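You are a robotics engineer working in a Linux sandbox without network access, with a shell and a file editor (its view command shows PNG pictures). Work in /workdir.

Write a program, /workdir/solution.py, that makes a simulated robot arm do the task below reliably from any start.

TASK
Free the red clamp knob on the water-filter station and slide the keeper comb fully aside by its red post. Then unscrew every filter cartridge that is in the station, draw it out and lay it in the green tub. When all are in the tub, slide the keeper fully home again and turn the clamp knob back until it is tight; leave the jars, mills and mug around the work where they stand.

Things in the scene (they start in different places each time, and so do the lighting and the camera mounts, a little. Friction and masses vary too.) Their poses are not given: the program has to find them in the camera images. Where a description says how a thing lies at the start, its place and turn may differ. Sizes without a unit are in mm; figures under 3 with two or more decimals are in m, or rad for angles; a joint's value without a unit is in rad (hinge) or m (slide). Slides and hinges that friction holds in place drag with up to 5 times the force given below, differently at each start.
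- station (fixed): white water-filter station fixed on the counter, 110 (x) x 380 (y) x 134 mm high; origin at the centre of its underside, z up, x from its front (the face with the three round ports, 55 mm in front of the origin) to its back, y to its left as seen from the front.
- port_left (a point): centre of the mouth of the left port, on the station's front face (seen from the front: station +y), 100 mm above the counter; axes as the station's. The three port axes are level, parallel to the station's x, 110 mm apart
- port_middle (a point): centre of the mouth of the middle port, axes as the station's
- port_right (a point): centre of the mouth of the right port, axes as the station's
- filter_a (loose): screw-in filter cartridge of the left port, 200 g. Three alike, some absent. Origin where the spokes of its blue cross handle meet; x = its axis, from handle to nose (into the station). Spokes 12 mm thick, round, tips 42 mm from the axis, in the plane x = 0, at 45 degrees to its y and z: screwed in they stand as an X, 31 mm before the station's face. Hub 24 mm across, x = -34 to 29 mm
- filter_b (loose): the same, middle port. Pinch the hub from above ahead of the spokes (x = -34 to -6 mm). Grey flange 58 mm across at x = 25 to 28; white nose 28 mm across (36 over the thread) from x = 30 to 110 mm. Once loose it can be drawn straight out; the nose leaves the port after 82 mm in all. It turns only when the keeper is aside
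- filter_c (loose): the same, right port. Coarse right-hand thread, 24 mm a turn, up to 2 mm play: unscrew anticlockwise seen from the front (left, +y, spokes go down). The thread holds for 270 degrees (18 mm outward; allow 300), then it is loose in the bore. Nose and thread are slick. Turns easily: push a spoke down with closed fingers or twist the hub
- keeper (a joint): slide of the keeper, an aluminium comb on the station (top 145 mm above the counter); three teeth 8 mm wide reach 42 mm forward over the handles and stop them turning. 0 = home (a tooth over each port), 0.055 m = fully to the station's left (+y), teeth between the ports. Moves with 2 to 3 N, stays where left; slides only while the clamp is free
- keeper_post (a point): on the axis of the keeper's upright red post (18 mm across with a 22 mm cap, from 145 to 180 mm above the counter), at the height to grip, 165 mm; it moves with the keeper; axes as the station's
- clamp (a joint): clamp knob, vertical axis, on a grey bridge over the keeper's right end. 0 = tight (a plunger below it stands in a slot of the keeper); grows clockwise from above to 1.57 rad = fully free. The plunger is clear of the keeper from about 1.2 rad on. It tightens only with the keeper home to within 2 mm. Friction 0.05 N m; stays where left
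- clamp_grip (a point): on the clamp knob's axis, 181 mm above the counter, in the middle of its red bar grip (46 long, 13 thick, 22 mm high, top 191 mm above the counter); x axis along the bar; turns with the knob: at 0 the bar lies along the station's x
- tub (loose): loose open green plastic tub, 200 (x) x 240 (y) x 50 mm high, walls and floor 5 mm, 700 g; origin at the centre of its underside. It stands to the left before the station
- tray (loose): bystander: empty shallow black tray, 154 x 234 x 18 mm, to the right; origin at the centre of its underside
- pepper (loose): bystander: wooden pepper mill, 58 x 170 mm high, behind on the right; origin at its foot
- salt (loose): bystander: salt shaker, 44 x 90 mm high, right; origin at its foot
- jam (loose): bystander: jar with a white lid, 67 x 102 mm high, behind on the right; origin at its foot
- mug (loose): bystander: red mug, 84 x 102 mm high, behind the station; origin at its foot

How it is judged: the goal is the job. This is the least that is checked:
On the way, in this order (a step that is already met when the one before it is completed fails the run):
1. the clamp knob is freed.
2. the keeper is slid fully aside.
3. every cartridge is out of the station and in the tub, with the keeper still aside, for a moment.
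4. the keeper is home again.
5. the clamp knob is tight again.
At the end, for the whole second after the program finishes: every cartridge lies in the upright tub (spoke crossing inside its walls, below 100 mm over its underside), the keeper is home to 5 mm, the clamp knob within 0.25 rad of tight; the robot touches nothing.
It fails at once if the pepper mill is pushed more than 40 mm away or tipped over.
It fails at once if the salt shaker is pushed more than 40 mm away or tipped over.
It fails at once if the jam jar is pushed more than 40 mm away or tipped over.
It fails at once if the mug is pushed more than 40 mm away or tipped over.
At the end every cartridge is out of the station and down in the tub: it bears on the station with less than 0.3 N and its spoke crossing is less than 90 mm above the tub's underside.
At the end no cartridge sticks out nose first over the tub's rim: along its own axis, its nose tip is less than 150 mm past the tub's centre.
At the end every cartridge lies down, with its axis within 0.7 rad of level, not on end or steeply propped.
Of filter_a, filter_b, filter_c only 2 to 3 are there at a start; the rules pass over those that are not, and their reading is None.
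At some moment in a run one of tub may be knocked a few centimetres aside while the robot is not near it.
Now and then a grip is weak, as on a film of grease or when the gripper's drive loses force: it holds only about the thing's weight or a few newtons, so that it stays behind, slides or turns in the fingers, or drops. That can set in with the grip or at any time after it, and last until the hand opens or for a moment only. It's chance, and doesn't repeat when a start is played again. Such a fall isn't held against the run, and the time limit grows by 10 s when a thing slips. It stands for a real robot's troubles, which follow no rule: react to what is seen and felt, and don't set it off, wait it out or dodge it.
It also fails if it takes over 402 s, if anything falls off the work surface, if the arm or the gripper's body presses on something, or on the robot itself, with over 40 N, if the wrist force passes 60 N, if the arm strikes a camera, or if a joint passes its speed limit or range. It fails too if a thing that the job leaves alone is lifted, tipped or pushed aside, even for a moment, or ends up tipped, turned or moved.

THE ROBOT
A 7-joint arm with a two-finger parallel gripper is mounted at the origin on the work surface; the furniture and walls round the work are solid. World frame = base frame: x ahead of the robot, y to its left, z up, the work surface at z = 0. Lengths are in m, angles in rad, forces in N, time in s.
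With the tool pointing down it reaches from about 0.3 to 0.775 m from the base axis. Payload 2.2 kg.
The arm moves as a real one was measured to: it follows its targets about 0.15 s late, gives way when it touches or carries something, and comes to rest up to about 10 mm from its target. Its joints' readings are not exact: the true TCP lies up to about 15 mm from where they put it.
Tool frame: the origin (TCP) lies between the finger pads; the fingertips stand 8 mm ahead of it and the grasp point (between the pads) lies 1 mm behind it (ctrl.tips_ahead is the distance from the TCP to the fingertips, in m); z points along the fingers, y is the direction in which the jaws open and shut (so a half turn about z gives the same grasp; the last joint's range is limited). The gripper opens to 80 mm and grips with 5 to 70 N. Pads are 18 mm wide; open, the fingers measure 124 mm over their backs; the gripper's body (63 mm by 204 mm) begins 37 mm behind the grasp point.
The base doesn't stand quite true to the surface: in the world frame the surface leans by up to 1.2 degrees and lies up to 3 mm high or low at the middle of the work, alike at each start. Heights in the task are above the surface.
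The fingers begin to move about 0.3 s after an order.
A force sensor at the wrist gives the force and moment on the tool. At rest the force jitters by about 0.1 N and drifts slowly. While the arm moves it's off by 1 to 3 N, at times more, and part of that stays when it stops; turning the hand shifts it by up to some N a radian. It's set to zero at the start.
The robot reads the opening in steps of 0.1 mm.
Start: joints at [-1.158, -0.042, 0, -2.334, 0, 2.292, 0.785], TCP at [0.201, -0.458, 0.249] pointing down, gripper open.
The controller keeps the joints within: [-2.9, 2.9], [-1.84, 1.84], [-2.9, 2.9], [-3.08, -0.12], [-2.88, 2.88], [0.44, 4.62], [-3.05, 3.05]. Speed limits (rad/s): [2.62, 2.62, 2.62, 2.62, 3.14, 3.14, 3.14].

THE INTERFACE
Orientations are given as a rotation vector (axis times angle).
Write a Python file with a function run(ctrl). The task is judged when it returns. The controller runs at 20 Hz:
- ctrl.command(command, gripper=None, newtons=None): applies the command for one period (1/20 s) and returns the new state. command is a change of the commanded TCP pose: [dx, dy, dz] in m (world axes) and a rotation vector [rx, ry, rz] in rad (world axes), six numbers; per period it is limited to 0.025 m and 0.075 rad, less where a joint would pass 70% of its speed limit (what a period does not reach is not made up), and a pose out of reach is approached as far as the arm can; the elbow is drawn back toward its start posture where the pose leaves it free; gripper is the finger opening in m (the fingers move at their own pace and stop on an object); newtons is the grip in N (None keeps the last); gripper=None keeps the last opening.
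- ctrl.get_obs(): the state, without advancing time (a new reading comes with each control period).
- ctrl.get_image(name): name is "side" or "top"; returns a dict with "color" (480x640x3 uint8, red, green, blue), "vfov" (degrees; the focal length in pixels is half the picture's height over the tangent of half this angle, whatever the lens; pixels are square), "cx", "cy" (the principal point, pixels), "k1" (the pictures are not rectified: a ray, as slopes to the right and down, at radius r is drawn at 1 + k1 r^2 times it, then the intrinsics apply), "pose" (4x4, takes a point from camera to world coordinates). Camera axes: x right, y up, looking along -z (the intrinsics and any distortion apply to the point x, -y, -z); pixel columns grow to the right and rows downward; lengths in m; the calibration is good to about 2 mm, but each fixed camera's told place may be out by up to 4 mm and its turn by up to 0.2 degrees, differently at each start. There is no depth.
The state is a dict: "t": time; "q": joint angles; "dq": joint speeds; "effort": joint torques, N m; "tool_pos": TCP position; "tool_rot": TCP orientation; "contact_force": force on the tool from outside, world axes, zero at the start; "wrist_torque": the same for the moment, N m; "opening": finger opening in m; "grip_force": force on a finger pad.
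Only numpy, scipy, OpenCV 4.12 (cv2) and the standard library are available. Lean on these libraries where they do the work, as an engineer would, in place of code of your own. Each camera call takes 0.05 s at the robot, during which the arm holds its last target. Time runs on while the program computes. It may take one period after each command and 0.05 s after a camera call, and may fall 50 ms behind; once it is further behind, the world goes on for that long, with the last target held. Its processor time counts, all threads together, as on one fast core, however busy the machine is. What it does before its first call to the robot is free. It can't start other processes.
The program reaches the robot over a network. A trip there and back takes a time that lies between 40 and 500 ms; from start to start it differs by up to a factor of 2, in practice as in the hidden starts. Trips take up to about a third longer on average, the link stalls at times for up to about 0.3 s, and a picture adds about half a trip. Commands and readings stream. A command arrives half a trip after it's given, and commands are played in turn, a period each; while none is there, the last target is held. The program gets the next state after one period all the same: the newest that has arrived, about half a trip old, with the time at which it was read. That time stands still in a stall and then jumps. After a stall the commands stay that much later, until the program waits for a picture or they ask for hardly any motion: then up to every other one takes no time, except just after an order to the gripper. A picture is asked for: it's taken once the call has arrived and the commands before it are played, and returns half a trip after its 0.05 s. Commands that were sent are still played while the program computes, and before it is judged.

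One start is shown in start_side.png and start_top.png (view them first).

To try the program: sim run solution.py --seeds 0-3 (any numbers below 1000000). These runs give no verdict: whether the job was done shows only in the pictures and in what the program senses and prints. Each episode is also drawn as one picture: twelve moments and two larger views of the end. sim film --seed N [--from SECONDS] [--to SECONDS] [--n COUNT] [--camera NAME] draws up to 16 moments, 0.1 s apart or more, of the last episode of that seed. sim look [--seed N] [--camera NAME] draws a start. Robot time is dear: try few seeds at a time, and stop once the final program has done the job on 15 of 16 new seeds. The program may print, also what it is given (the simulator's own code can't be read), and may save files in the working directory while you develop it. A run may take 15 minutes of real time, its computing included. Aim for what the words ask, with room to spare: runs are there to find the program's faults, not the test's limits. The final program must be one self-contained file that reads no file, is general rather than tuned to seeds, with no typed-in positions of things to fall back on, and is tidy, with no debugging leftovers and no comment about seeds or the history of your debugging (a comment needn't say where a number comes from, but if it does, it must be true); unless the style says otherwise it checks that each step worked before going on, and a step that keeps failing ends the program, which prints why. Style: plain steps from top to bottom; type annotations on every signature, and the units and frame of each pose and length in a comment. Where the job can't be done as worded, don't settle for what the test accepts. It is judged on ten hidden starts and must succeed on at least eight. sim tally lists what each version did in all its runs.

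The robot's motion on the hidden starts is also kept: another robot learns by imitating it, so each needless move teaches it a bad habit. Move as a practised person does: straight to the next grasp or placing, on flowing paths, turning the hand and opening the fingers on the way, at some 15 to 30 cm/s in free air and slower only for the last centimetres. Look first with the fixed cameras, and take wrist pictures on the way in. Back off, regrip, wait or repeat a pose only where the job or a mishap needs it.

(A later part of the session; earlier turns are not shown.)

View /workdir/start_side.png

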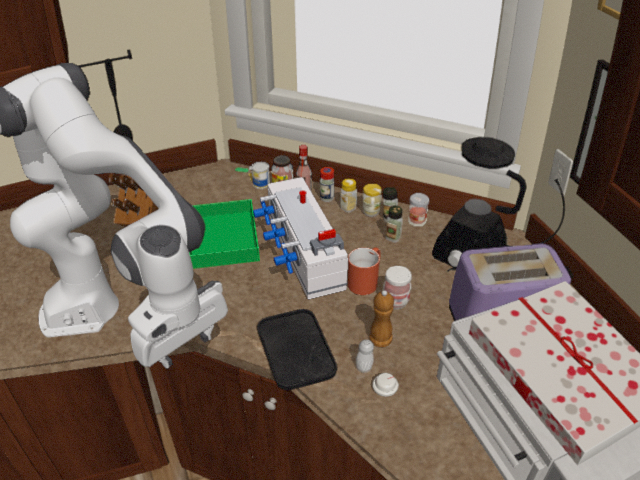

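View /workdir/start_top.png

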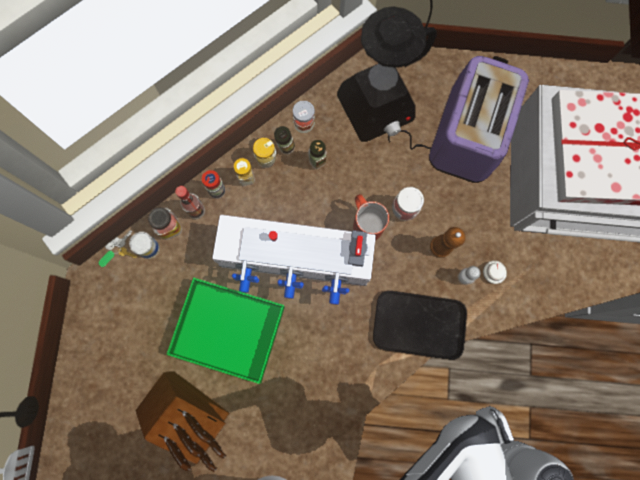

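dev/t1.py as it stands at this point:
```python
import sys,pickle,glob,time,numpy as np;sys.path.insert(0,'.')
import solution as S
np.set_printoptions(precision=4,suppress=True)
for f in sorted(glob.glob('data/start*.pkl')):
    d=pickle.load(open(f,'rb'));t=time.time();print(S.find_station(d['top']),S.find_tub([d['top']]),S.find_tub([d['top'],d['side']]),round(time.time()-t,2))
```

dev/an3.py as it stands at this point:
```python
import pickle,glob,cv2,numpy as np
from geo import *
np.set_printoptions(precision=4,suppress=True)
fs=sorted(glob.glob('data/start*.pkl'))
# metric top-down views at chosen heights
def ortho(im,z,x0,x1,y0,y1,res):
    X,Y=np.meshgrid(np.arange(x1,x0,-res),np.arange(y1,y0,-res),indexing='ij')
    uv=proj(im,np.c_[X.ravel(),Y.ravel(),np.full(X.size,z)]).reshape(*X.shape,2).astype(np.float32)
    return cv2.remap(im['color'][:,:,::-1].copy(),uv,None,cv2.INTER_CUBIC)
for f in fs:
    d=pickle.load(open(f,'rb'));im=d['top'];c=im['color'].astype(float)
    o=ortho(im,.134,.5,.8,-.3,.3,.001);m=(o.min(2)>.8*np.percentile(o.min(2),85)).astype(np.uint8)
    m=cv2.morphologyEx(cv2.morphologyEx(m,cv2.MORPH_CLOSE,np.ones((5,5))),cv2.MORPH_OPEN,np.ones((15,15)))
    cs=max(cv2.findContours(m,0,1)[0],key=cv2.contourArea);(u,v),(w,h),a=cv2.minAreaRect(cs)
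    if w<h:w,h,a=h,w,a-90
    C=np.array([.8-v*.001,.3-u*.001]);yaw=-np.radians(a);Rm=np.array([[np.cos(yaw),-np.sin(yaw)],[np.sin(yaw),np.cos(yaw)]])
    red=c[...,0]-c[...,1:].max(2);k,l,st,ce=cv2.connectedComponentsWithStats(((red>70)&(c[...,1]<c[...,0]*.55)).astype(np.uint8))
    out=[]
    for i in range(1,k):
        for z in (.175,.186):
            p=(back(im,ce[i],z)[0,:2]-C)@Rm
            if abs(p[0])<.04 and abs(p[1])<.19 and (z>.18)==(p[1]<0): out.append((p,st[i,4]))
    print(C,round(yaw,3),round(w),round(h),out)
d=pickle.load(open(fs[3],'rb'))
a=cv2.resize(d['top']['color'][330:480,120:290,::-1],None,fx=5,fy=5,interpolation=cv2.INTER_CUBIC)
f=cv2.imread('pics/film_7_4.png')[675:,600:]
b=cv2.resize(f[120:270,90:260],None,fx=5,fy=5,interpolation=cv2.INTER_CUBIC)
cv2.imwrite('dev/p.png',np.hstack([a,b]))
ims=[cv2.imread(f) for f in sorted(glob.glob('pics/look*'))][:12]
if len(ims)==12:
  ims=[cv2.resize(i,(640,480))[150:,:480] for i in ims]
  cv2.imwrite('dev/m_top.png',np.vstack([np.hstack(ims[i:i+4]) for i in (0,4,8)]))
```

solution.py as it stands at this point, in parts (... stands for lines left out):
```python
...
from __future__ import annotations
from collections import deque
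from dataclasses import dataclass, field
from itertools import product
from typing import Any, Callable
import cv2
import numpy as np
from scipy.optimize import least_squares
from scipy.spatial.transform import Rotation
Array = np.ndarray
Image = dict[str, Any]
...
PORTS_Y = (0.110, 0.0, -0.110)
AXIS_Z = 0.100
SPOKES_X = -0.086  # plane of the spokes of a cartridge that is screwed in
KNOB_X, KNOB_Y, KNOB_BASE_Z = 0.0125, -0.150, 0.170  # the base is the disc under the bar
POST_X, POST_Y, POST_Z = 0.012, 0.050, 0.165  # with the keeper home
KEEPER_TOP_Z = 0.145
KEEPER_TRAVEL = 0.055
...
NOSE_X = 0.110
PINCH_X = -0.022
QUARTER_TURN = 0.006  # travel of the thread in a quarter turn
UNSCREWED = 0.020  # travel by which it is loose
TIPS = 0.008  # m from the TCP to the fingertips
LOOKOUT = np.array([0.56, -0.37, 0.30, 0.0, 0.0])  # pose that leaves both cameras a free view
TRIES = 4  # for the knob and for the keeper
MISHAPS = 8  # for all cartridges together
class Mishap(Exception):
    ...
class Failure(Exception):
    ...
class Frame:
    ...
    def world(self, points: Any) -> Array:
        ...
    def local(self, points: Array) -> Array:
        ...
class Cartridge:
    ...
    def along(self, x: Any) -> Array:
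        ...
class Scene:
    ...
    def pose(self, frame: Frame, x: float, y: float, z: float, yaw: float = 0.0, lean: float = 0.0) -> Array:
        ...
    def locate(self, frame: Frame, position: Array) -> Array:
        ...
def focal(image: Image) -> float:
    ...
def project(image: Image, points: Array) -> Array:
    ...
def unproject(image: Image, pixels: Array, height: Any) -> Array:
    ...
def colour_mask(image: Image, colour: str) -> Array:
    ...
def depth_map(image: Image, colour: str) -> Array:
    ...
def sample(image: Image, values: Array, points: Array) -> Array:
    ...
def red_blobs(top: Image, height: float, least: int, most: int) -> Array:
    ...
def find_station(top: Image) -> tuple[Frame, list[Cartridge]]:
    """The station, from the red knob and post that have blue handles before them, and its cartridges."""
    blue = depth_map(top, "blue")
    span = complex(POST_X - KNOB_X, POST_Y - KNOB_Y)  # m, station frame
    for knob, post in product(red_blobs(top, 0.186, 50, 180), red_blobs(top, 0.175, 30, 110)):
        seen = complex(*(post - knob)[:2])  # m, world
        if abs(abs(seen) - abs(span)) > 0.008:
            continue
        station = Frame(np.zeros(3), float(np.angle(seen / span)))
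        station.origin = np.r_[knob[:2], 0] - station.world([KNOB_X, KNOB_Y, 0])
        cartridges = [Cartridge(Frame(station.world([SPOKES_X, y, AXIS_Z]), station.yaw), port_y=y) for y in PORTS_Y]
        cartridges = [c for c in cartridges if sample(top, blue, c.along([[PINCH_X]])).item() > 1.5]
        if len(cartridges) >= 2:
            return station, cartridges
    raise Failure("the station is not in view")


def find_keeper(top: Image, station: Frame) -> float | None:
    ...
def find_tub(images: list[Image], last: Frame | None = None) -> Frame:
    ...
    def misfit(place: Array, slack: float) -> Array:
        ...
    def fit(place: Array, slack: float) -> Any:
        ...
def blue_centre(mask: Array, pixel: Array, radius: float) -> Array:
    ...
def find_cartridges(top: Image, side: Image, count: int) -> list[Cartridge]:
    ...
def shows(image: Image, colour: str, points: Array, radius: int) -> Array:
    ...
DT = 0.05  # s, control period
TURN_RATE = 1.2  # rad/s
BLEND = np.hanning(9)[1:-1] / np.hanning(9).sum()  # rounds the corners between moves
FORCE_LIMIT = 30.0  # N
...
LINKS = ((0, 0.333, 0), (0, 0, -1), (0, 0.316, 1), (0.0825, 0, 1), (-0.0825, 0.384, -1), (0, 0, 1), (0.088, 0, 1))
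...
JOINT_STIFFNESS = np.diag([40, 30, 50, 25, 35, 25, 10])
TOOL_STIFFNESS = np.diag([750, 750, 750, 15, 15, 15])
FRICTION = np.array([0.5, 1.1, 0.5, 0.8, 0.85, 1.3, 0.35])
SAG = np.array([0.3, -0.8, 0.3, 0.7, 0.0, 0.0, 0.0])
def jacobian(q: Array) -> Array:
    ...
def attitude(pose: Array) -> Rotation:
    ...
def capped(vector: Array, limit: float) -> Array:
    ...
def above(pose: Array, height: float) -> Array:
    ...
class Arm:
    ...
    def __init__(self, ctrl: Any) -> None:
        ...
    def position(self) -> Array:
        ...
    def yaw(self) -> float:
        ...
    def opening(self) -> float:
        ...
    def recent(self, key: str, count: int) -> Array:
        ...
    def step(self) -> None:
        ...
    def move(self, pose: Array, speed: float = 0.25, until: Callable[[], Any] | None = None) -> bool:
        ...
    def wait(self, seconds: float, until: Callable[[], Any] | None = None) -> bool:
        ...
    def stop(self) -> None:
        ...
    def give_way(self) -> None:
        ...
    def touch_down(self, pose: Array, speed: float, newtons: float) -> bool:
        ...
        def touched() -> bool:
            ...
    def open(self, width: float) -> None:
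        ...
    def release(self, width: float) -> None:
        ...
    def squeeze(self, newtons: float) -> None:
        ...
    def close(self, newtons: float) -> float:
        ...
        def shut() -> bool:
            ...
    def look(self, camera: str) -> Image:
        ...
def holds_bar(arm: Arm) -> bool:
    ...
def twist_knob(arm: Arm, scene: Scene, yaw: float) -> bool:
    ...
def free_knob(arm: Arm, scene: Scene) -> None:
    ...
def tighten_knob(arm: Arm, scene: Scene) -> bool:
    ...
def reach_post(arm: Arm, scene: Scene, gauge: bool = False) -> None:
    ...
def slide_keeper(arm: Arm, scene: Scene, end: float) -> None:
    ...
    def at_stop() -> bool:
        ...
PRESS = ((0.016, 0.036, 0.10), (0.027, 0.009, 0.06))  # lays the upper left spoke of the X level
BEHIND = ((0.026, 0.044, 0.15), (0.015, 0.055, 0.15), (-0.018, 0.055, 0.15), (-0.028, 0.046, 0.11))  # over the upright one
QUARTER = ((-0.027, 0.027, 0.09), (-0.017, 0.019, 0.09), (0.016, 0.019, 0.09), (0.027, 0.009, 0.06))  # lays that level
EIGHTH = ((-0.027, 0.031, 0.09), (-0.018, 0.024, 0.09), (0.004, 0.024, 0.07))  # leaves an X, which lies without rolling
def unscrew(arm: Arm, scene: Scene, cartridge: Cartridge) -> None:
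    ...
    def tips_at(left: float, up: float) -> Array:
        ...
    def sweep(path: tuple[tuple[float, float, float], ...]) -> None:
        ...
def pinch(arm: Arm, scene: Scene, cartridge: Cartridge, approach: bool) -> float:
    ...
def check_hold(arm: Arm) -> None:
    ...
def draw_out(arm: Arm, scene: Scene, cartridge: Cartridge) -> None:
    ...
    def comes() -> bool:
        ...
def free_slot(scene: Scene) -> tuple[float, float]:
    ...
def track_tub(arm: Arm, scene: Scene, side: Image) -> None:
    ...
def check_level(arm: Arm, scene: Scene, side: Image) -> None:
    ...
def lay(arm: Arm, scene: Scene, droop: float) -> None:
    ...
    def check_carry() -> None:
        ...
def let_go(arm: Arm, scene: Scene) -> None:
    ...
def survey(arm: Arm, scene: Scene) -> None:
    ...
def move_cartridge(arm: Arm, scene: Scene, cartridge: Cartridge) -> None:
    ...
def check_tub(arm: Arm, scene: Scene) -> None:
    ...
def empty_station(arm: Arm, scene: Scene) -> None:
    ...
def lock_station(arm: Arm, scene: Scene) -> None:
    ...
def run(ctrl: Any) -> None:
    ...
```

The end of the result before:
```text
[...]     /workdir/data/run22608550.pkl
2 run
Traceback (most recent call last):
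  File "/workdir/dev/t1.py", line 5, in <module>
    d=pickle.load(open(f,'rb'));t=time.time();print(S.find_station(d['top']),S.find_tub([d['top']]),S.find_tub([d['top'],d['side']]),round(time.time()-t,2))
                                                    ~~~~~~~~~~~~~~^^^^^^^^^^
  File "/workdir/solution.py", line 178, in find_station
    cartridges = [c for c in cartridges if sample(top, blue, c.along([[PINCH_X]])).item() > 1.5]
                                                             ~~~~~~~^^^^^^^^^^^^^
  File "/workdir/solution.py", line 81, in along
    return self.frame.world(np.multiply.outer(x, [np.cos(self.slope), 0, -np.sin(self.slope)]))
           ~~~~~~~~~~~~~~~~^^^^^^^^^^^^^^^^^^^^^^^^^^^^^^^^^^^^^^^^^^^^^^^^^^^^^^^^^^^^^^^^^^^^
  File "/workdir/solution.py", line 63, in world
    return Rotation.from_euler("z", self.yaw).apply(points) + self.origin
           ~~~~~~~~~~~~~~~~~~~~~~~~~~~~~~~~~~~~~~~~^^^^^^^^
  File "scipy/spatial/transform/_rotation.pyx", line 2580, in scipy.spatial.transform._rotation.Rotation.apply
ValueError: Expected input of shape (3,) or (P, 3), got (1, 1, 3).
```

```bash
cd /workdir; sed -i 's/c.along(\[\[PINCH_X\]\])).item()/c.along([PINCH_X])[None]).item()/' solution.py
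cat > dev/t1.py <<'E'
import sys,pickle,glob,time,numpy as np,cv2;sys.path.insert(0,'.')
import solution as S
np.set_printoptions(precision=4,suppress=True,linewidth=200)
for f in sorted(glob.glob('data/start*.pkl')):
    d=pickle.load(open(f,'rb'));t=time.time();st,cs=S.find_station(d['top']);tub=S.find_tub([d['top']]);t=time.time()-t;ts=S.find_tub([d['side']],tub)
    print(st.origin,round(st.yaw,3),[c.port_y for c in cs],tub.origin,round(tub.yaw,3),'side-top',(ts.origin-tub.origin)*1e3,round(ts.yaw-tub.yaw,3),round(t,2))
    for c in S.find_cartridges(d['top'],d['side'],len(cs)+1): print('    ',st.local(c.frame.origin),round(c.frame.yaw,2),round(c.slope,2))
for f in sorted(glob.glob('pics/look*')):
    im=dict(d['top'],color=cv2.imread(f)[:,:,::-1].copy());st,cs=S.find_station(im);tub=S.find_tub([im]);print(f,st.origin,round(st.yaw,3),[c.port_y for c in cs],tub.origin,round(tub.yaw,3),S.find_keeper(im,st))
E
python3 dev/t1.py && sim run dev/wrap.py --seeds 2-3
```

```text
[ 0.6718 -0.0042  0.    ] -0.151 [0.11, -0.11] [0.4148 0.169  0.    ] -0.194 side-top [-6.814  -0.8377  0.    ] -0.003 0.03
     [-0.0876 -0.111   0.0965] 0.02 0.17
     [-0.0873  0.1067  0.101 ] -0.35 0.0
[ 0.6612 -0.0018  0.    ] -0.128 [0.0, -0.11] [0.4854 0.2113 0.    ] -0.017 side-top [-1.9312  6.5328  0.    ] -0.007 0.03
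     [-0.0892 -0.0022  0.108 ] -0.4 -0.35
     [-0.0882 -0.1091  0.1025] 0.07 0.17
[ 0.6523 -0.0088  0.    ] 0.01 [0.11, 0.0, -0.11] [0.4025 0.1558 0.    ] -0.448 side-top [ 0.355  -5.3973  0.    ] -0.003 0.04
     [-0.0884 -0.0027  0.096 ] -0.3 -0.35
     [-0.088   0.1062  0.0983] -0.4 -0.44
     [-0.0878 -0.1112  0.0942] 0.02 0.26
[0.6617 0.032  0.    ] 0.07 [0.11, 0.0, -0.11] [0.4514 0.1955 0.    ] 0.047 side-top [  5.9983 -10.8318   0.    ] -0.005 0.03
     [-0.0855  0.1083  0.0903] -0.3 -0.44
     [-0.0854 -0.1116  0.088 ] 0.07 0.35
     [-0.0853 -0.0017  0.088 ] -0.09 0.35
[0.6733 0.012  0.    ] -0.128 [0.0, -0.11] [0.4147 0.3903 0.    ] 0.212 side-top [-1.6329  2.67    0.    ] 0.004 0.03
     [-0.0881 -0.0032  0.102 ] -0.51 -0.35
     [-0.0873 -0.1108  0.0965] -0.03 0.17
[0.6725 0.031  0.    ] -0.079 [0.0, -0.11] [0.4703 0.1554 0.    ] -0.308 side-top [-1.748   3.3595  0.    ] 0.008 0.03
     [-0.0888 -0.0044  0.106 ] -0.4 -0.35
     [-0.0872 -0.1123  0.1035] -0.24 -0.17
pics/look_1.png [0.6838 0.0025 0.    ] -0.107 [0.11, 0.0, -0.11] [0.4607 0.1767 0.    ] -0.191 0.0011908890817916643
pics/look_10.png [0.6824 0.019  0.    ] -0.227 [0.11, -0.11] [0.4539 0.3713 0.    ] 0.498 0.004484101897246885
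pics/look_11.png [ 0.6798 -0.0044  0.    ] -0.121 [0.0, -0.11] [0.4831 0.2973 0.    ] 0.106 3.7960939930123394e-05
pics/look_12.png [ 0.6226 -0.1153  0.    ] -0.302 [0.11, 0.0, -0.11] [0.4882 0.2004 0.    ] -0.345 0.005398194667517946
pics/look_2.png [0.6865 0.0528 0.    ] -0.114 [0.11, 0.0, -0.11] [0.4467 0.4257 0.    ] 0.486 0.00707226452569204
pics/look_3.png [0.5982 0.0335 0.    ] 0.111 [0.11, -0.11] [0.4072 0.3583 0.    ] 0.478 0.0005134401678536932
pics/look_4.png [ 0.6686 -0.0294  0.    ] -0.103 [0.11, 0.0, -0.11] [0.4828 0.258  0.    ] -0.0 0.00010528570241138957
pics/look_5.png [0.6734 0.0211 0.    ] -0.135 [0.11, -0.11] [0.4447 0.1753 0.    ] -0.558 0.00026591569653809655
pics/look_6.png [0.6416 0.0023 0.    ] -0.192 [0.0, -0.11] [0.39   0.1639 0.    ] -0.374 0.003890386844503768
pics/look_7.png [0.6638 0.0448 0.    ] -0.153 [0.11, -0.11] [0.4578 0.3669 0.    ] 0.056 0.00026402858176777927
pics/look_8.png [0.6986 0.0232 0.    ] -0.091 [0.11, 0.0, -0.11] [0.4796 0.3294 0.    ] 0.408 0.004523925997390779
pics/look_9.png [ 0.5547 -0.0584  0.    ] -0.191 [0.11, 0.0, -0.11] [0.416  0.2453 0.    ] -0.458 0.004598859844483272
seed 2: ran (132.19 s, 0.65 s of it while the program computed)
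  peaks (forces smoothed over 0.04 s; joint_speed as a share of its limit): {'wrist_N': 29.76, 'joint_speed': 0.7}
  printed:
      twist_knob 4.6-6.5 F6 yaw -1.553 open 12.9
      free_knob 0.0-7.2 F14 shift [-0.795  -6.3313  5.8748] rise 0.0000
      slide_keeper 10.0-13.4 F21 shift [-0.631  -5.0595  5.8748] rise 0.0179
      unscrew 13.4-22.3 F30 
      pinch 22.3-23.6 F8 at [-131.1752   -0.1394   98.5125] open 23.0
      draw_out 23.6-24.8 F3 
      lay 25.0-28.4 F9 
      unscrew 28.4-38.1 F32 
      pinch 38.1-39.8 F8 at [-130.9736 -110.8254   98.6881] open 0.4
    the fingers missed the hub: taking a new look
      let_go 39.8-41.0 F2 
      survey 41.0-42.2 F3 [Cartridge(frame=Frame(origin=array([ 0.3734, -0.0893,  0.035 ]), yaw=np.float64(3.735004599267865)), slope=np.float64(0.08726646259971647), port_y=None, unscrewed=False)] [array([[-0.0376,  0.044 ,  0.0487],
           [ 0.072 ,  0.0422,  0.0392]])] keeper 0.05523711222843555
      pinch 42.2-49.0 F3 at [-253.8058 -111.1012   56.1177] open 0.4
    the fingers missed the hub: taking a new look
      let_go 49.0-50.7 F2 
      survey 50.7-54.1 F3 [Cartridge(frame=Frame(origin=array([ 0.3735, -0.0893,  0.035 ]), yaw=np.float64(3.7873644768276953)), slope=np.float64(-0.08726646259971647), port_y=None, unscrewed=False)] [array([[-0.0409,  0.0498,  0.0505],
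           [ 0.0672,  0.0424,  0.0314]])] keeper 0.05523711222843555
      pinch 54.1-60.8 F3 at [-255.7542 -112.0218   52.4565] open 0.4
    the fingers missed the hub: taking a new look
      let_go 60.8-62.5 F2 
      survey 62.5-66.0 F3 [Cartridge(frame=Frame(origin=array([ 0.375, -0.091,  0.035]), yaw=np.float64(3.6302848441482056)), slope=np.float64(0.08726646259971647), port_y=None, unscrewed=False)] [array([[-0.041 ,  0.0496,  0.0505],
           [ 0.0671,  0.0424,  0.0314]])] keeper 0.05523711222843555
      pinch 66.0-72.5 F4 at [-250.153  -113.4578   69.8506] open 0.4
    the fingers missed the hub: taking a new look
      let_go 72.5-74.2 F2 
      survey 74.2-77.6 F3 [Cartridge(frame=Frame(origin=array([ 0.375 , -0.0909,  0.035 ]), yaw=np.float64(3.6302848441482056)), slope=np.float64(0.08726646259971647), port_y=None, unscrewed=False)] [array([[-0.0409,  0.0496,  0.0505],
           [ 0.0671,  0.0423,  0.0314]])] keeper 0.05523711222843555
      pinch 77.6-84.2 F3 at [-250.4775 -113.5353   75.0817] open 0.4
    the fingers missed the hub: taking a new look
      let_go 84.2-85.9 F2 
      survey 85.9-89.2 F3 [Cartridge(frame=Frame(origin=array([ 0.375 , -0.0909,  0.035 ]), yaw=np.float64(3.6302848441482056)), slope=np.float64(0.08726646259971647), port_y=None, unscrewed=False)] [array([[-0.0409,  0.0496,  0.0505],
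           [ 0.0672,  0.0423,  0.0314]])] keeper 0.05523711222843555
      pinch 89.2-95.8 F3 at [-250.6117 -113.6417   77.3816] open 0.4
    the fingers missed the hub: taking a new look
      let_go 95.8-97.5 F2 
      survey 97.5-100.8 F3 [Cartridge(frame=Frame(origin=array([ 0.375 , -0.0909,  0.035 ]), yaw=np.float64(3.6302848441482056)), slope=np.float64(0.08726646259971647), port_y=None, unscrewed=False)] [array([[-0.0409,  0.0496,  0.0505],
           [ 0.0672,  0.0424,  0.0314]])] keeper 0.05523711222843555
      pinch 100.8-107.4 F3 at [-250.5389 -113.5751   78.6076] open 0.4
    the fingers missed the hub: taking a new look
      let_go 107.4-109.1 F2 
      survey 109.1-112.4 F3 [Cartridge(frame=Frame(origin=array([ 0.375 , -0.0909,  0.035 ]), yaw=np.float64(3.6302848441482056)), slope=np.float64(0.08726646259971647), port_y=None, unscrewed=False)] [array([[-0.041 ,  0.0496,  0.0505],
           [ 0.0671,  0.0424,  0.0314]])] keeper 0.05523711222843555
      pinch 112.4-119.0 F4 at [-250.6198 -113.6606   79.2004] open 0.4
    the fingers missed the hub: taking a new look
      let_go 119.0-120.7 F2 
      survey 120.7-124.0 F3 [Cartridge(frame=Frame(origin=array([ 0.375 , -0.0909,  0.035 ]), yaw=np.float64(3.6302848441482056)), slope=np.float64(0.08726646259971647), port_y=None, unscrewed=False)] [array([[-0.041 ,  0.0496,  0.0505],
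           [ 0.0671,  0.0424,  0.0314]])] keeper 0.05523711222843555
    stopped: the cartridges keep going astray
    /workdir/data/run22628898.pkl
seed 3: ran (137.92 s, 0.5 s of it while the program computed)
  peaks (forces smoothed over 0.04 s; joint_speed as a share of its limit): {'wrist_N': 34.72, 'joint_speed': 0.37}
  printed:
      twist_knob 4.8-6.7 F6 yaw -1.548 open 12.9
      free_knob 0.0-7.6 F16 shift [ 1.6872 -3.6279  5.9654] rise 0.0000
      slide_keeper 10.4-14.1 F22 shift [ 1.6748 -2.3884  5.9654] rise 0.0160
      unscrew 14.1-22.9 F23 
      pinch 22.9-24.2 F1 at [-131.5233  110.8364   98.4958] open 22.2
      draw_out 24.2-25.8 F19 
    the thread still holds: taking a new look
      let_go 25.8-27.6 F19 
      survey 27.6-29.6 F4 [Cartridge(frame=Frame(origin=array([0.5514, 0.1001, 0.1   ]), yaw=0.010004947101550903), slope=0.0, port_y=0.11, unscrewed=np.False_), Cartridge(frame=Frame(origin=array([ 0.5669, -0.0097,  0.1   ]), yaw=0.010004947101550903), slope=0.0, port_y=0.0, unscrewed=np.False_), Cartridge(frame=Frame(origin=array([ 0.5676, -0.1197,  0.1   ]), yaw=0.010004947101550903), slope=0.0, port_y=-0.11, unscrewed=np.False_)] [] keeper 0.05418530987995836
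      unscrew 29.6-37.2 F11 
      pinch 37.2-38.5 F2 at [-132.7485  111.1673   98.5424] open 22.5
      draw_out 38.5-40.0 F21 
    the thread still holds: taking a new look
      let_go 40.0-41.9 F21 
      survey 41.9-43.8 F3 [Cartridge(frame=Frame(origin=array([0.5488, 0.1001, 0.1   ]), yaw=0.010004947101550903), slope=0.0, port_y=0.11, unscrewed=np.False_), Cartridge(frame=Frame(origin=array([ 0.5669, -0.0097,  0.1   ]), yaw=0.010004947101550903), slope=0.0, port_y=0.0, unscrewed=np.False_), Cartridge(frame=Frame(origin=array([ 0.5676, -0.1197,  0.1   ]), yaw=0.010004947101550903), slope=0.0, port_y=-0.11, unscrewed=np.False_)] [] keeper 0.05418530987995836
      unscrew 43.8-51.5 F17 
      pinch 51.5-52.8 F2 at [-133.588   110.0031   98.6912] open 22.8
      draw_out 52.8-53.9 F3 
      lay 54.1-57.2 F4 
      unscrew 57.2-66.7 F17 
      pinch 66.7-68.0 F2 at [-133.4143   -0.8244   98.6582] open 20.8
      draw_out 68.0-69.5 F21 
    the thread still holds: taking a new look
      let_go 69.5-71.4 F20 
      survey 71.4-72.9 F4 [Cartridge(frame=Frame(origin=array([ 0.556 , -0.0098,  0.1   ]), yaw=0.010004947101550903), slope=0.0, port_y=0.0, unscrewed=np.False_), Cartridge(frame=Frame(origin=array([ 0.5675, -0.1197,  0.1   ]), yaw=0.010004947101550903), slope=0.0, port_y=-0.11, unscrewed=np.False_)] [array([[-0.0359,  0.0756,  0.0407],
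           [ 0.0731,  0.0637,  0.0312]])] keeper 0.05419687731590796
      unscrew 72.9-80.1 F20 
      pinch 80.1-81.5 F2 at [-134.3861   -0.1526   98.6936] open 22.7
      draw_out 81.5-82.6 F3 
      lay 82.8-86.3 F4 
      unscrew 86.3-96.0 F14 
      pinch 96.0-97.4 F1 at [-134.4493 -110.468    98.7203] open 22.4
      draw_out 97.4-99.0 F22 
    the thread still holds: taking a new look
      let_go 99.0-100.8 F22 
      survey 100.8-101.9 F3 [Cartridge(frame=Frame(origin=array([ 0.552 , -0.1199,  0.1   ]), yaw=0.010004947101550903), slope=0.0, port_y=-0.11, unscrewed=np.False_)] [array([[-0.0359,  0.0757,  0.0407],
           [ 0.073 ,  0.0638,  0.0312]]), array([[-0.0462, -0.0398,  0.0367],
           [ 0.0621, -0.0231,  0.0272]])] keeper 0.05418530987995836
      unscrew 101.9-107.1 F32 
    the hand ran into something: taking a new look
      let_go 107.1-108.1 F35 
      survey 108.1-109.2 F4 [Cartridge(frame=Frame(origin=array([ 0.5465, -0.1199,  0.1   ]), yaw=0.010004947101550903), slope=0.0, port_y=-0.11, unscrewed=np.True_)] [array([[-0.0358,  0.0756,  0.0407],
           [ 0.0731,  0.0637,  0.0312]]), array([[-0.0462, -0.0399,  0.0367],
           [ 0.0621, -0.0232,  0.0272]])] keeper 0.05418530987995836
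      pinch 109.2-113.5 F4 at [-134.7669 -108.4561  100.1117] open 22.8
      draw_out 113.5-114.7 F2 
      lay 115.0-118.9 F4 
      check_tub 121.0-121.2 F2 
      slide_keeper 121.2-124.0 F18 shift [ 1.6772 -2.6375  5.9654] rise 0.0160
      twist_knob 126.8-128.8 F11 yaw -0.012 open 12.9
      tighten_knob 124.0-129.7 F13 
    done: 3 cartridges in the tub, keeper home, knob tight
    /workdir/data/run22634618.pkl
seed 2 drawn, picture: /workdir/pics/film_13_2.png
seed 3 drawn, picture: /workdir/pics/film_13_3.png
2 run
```

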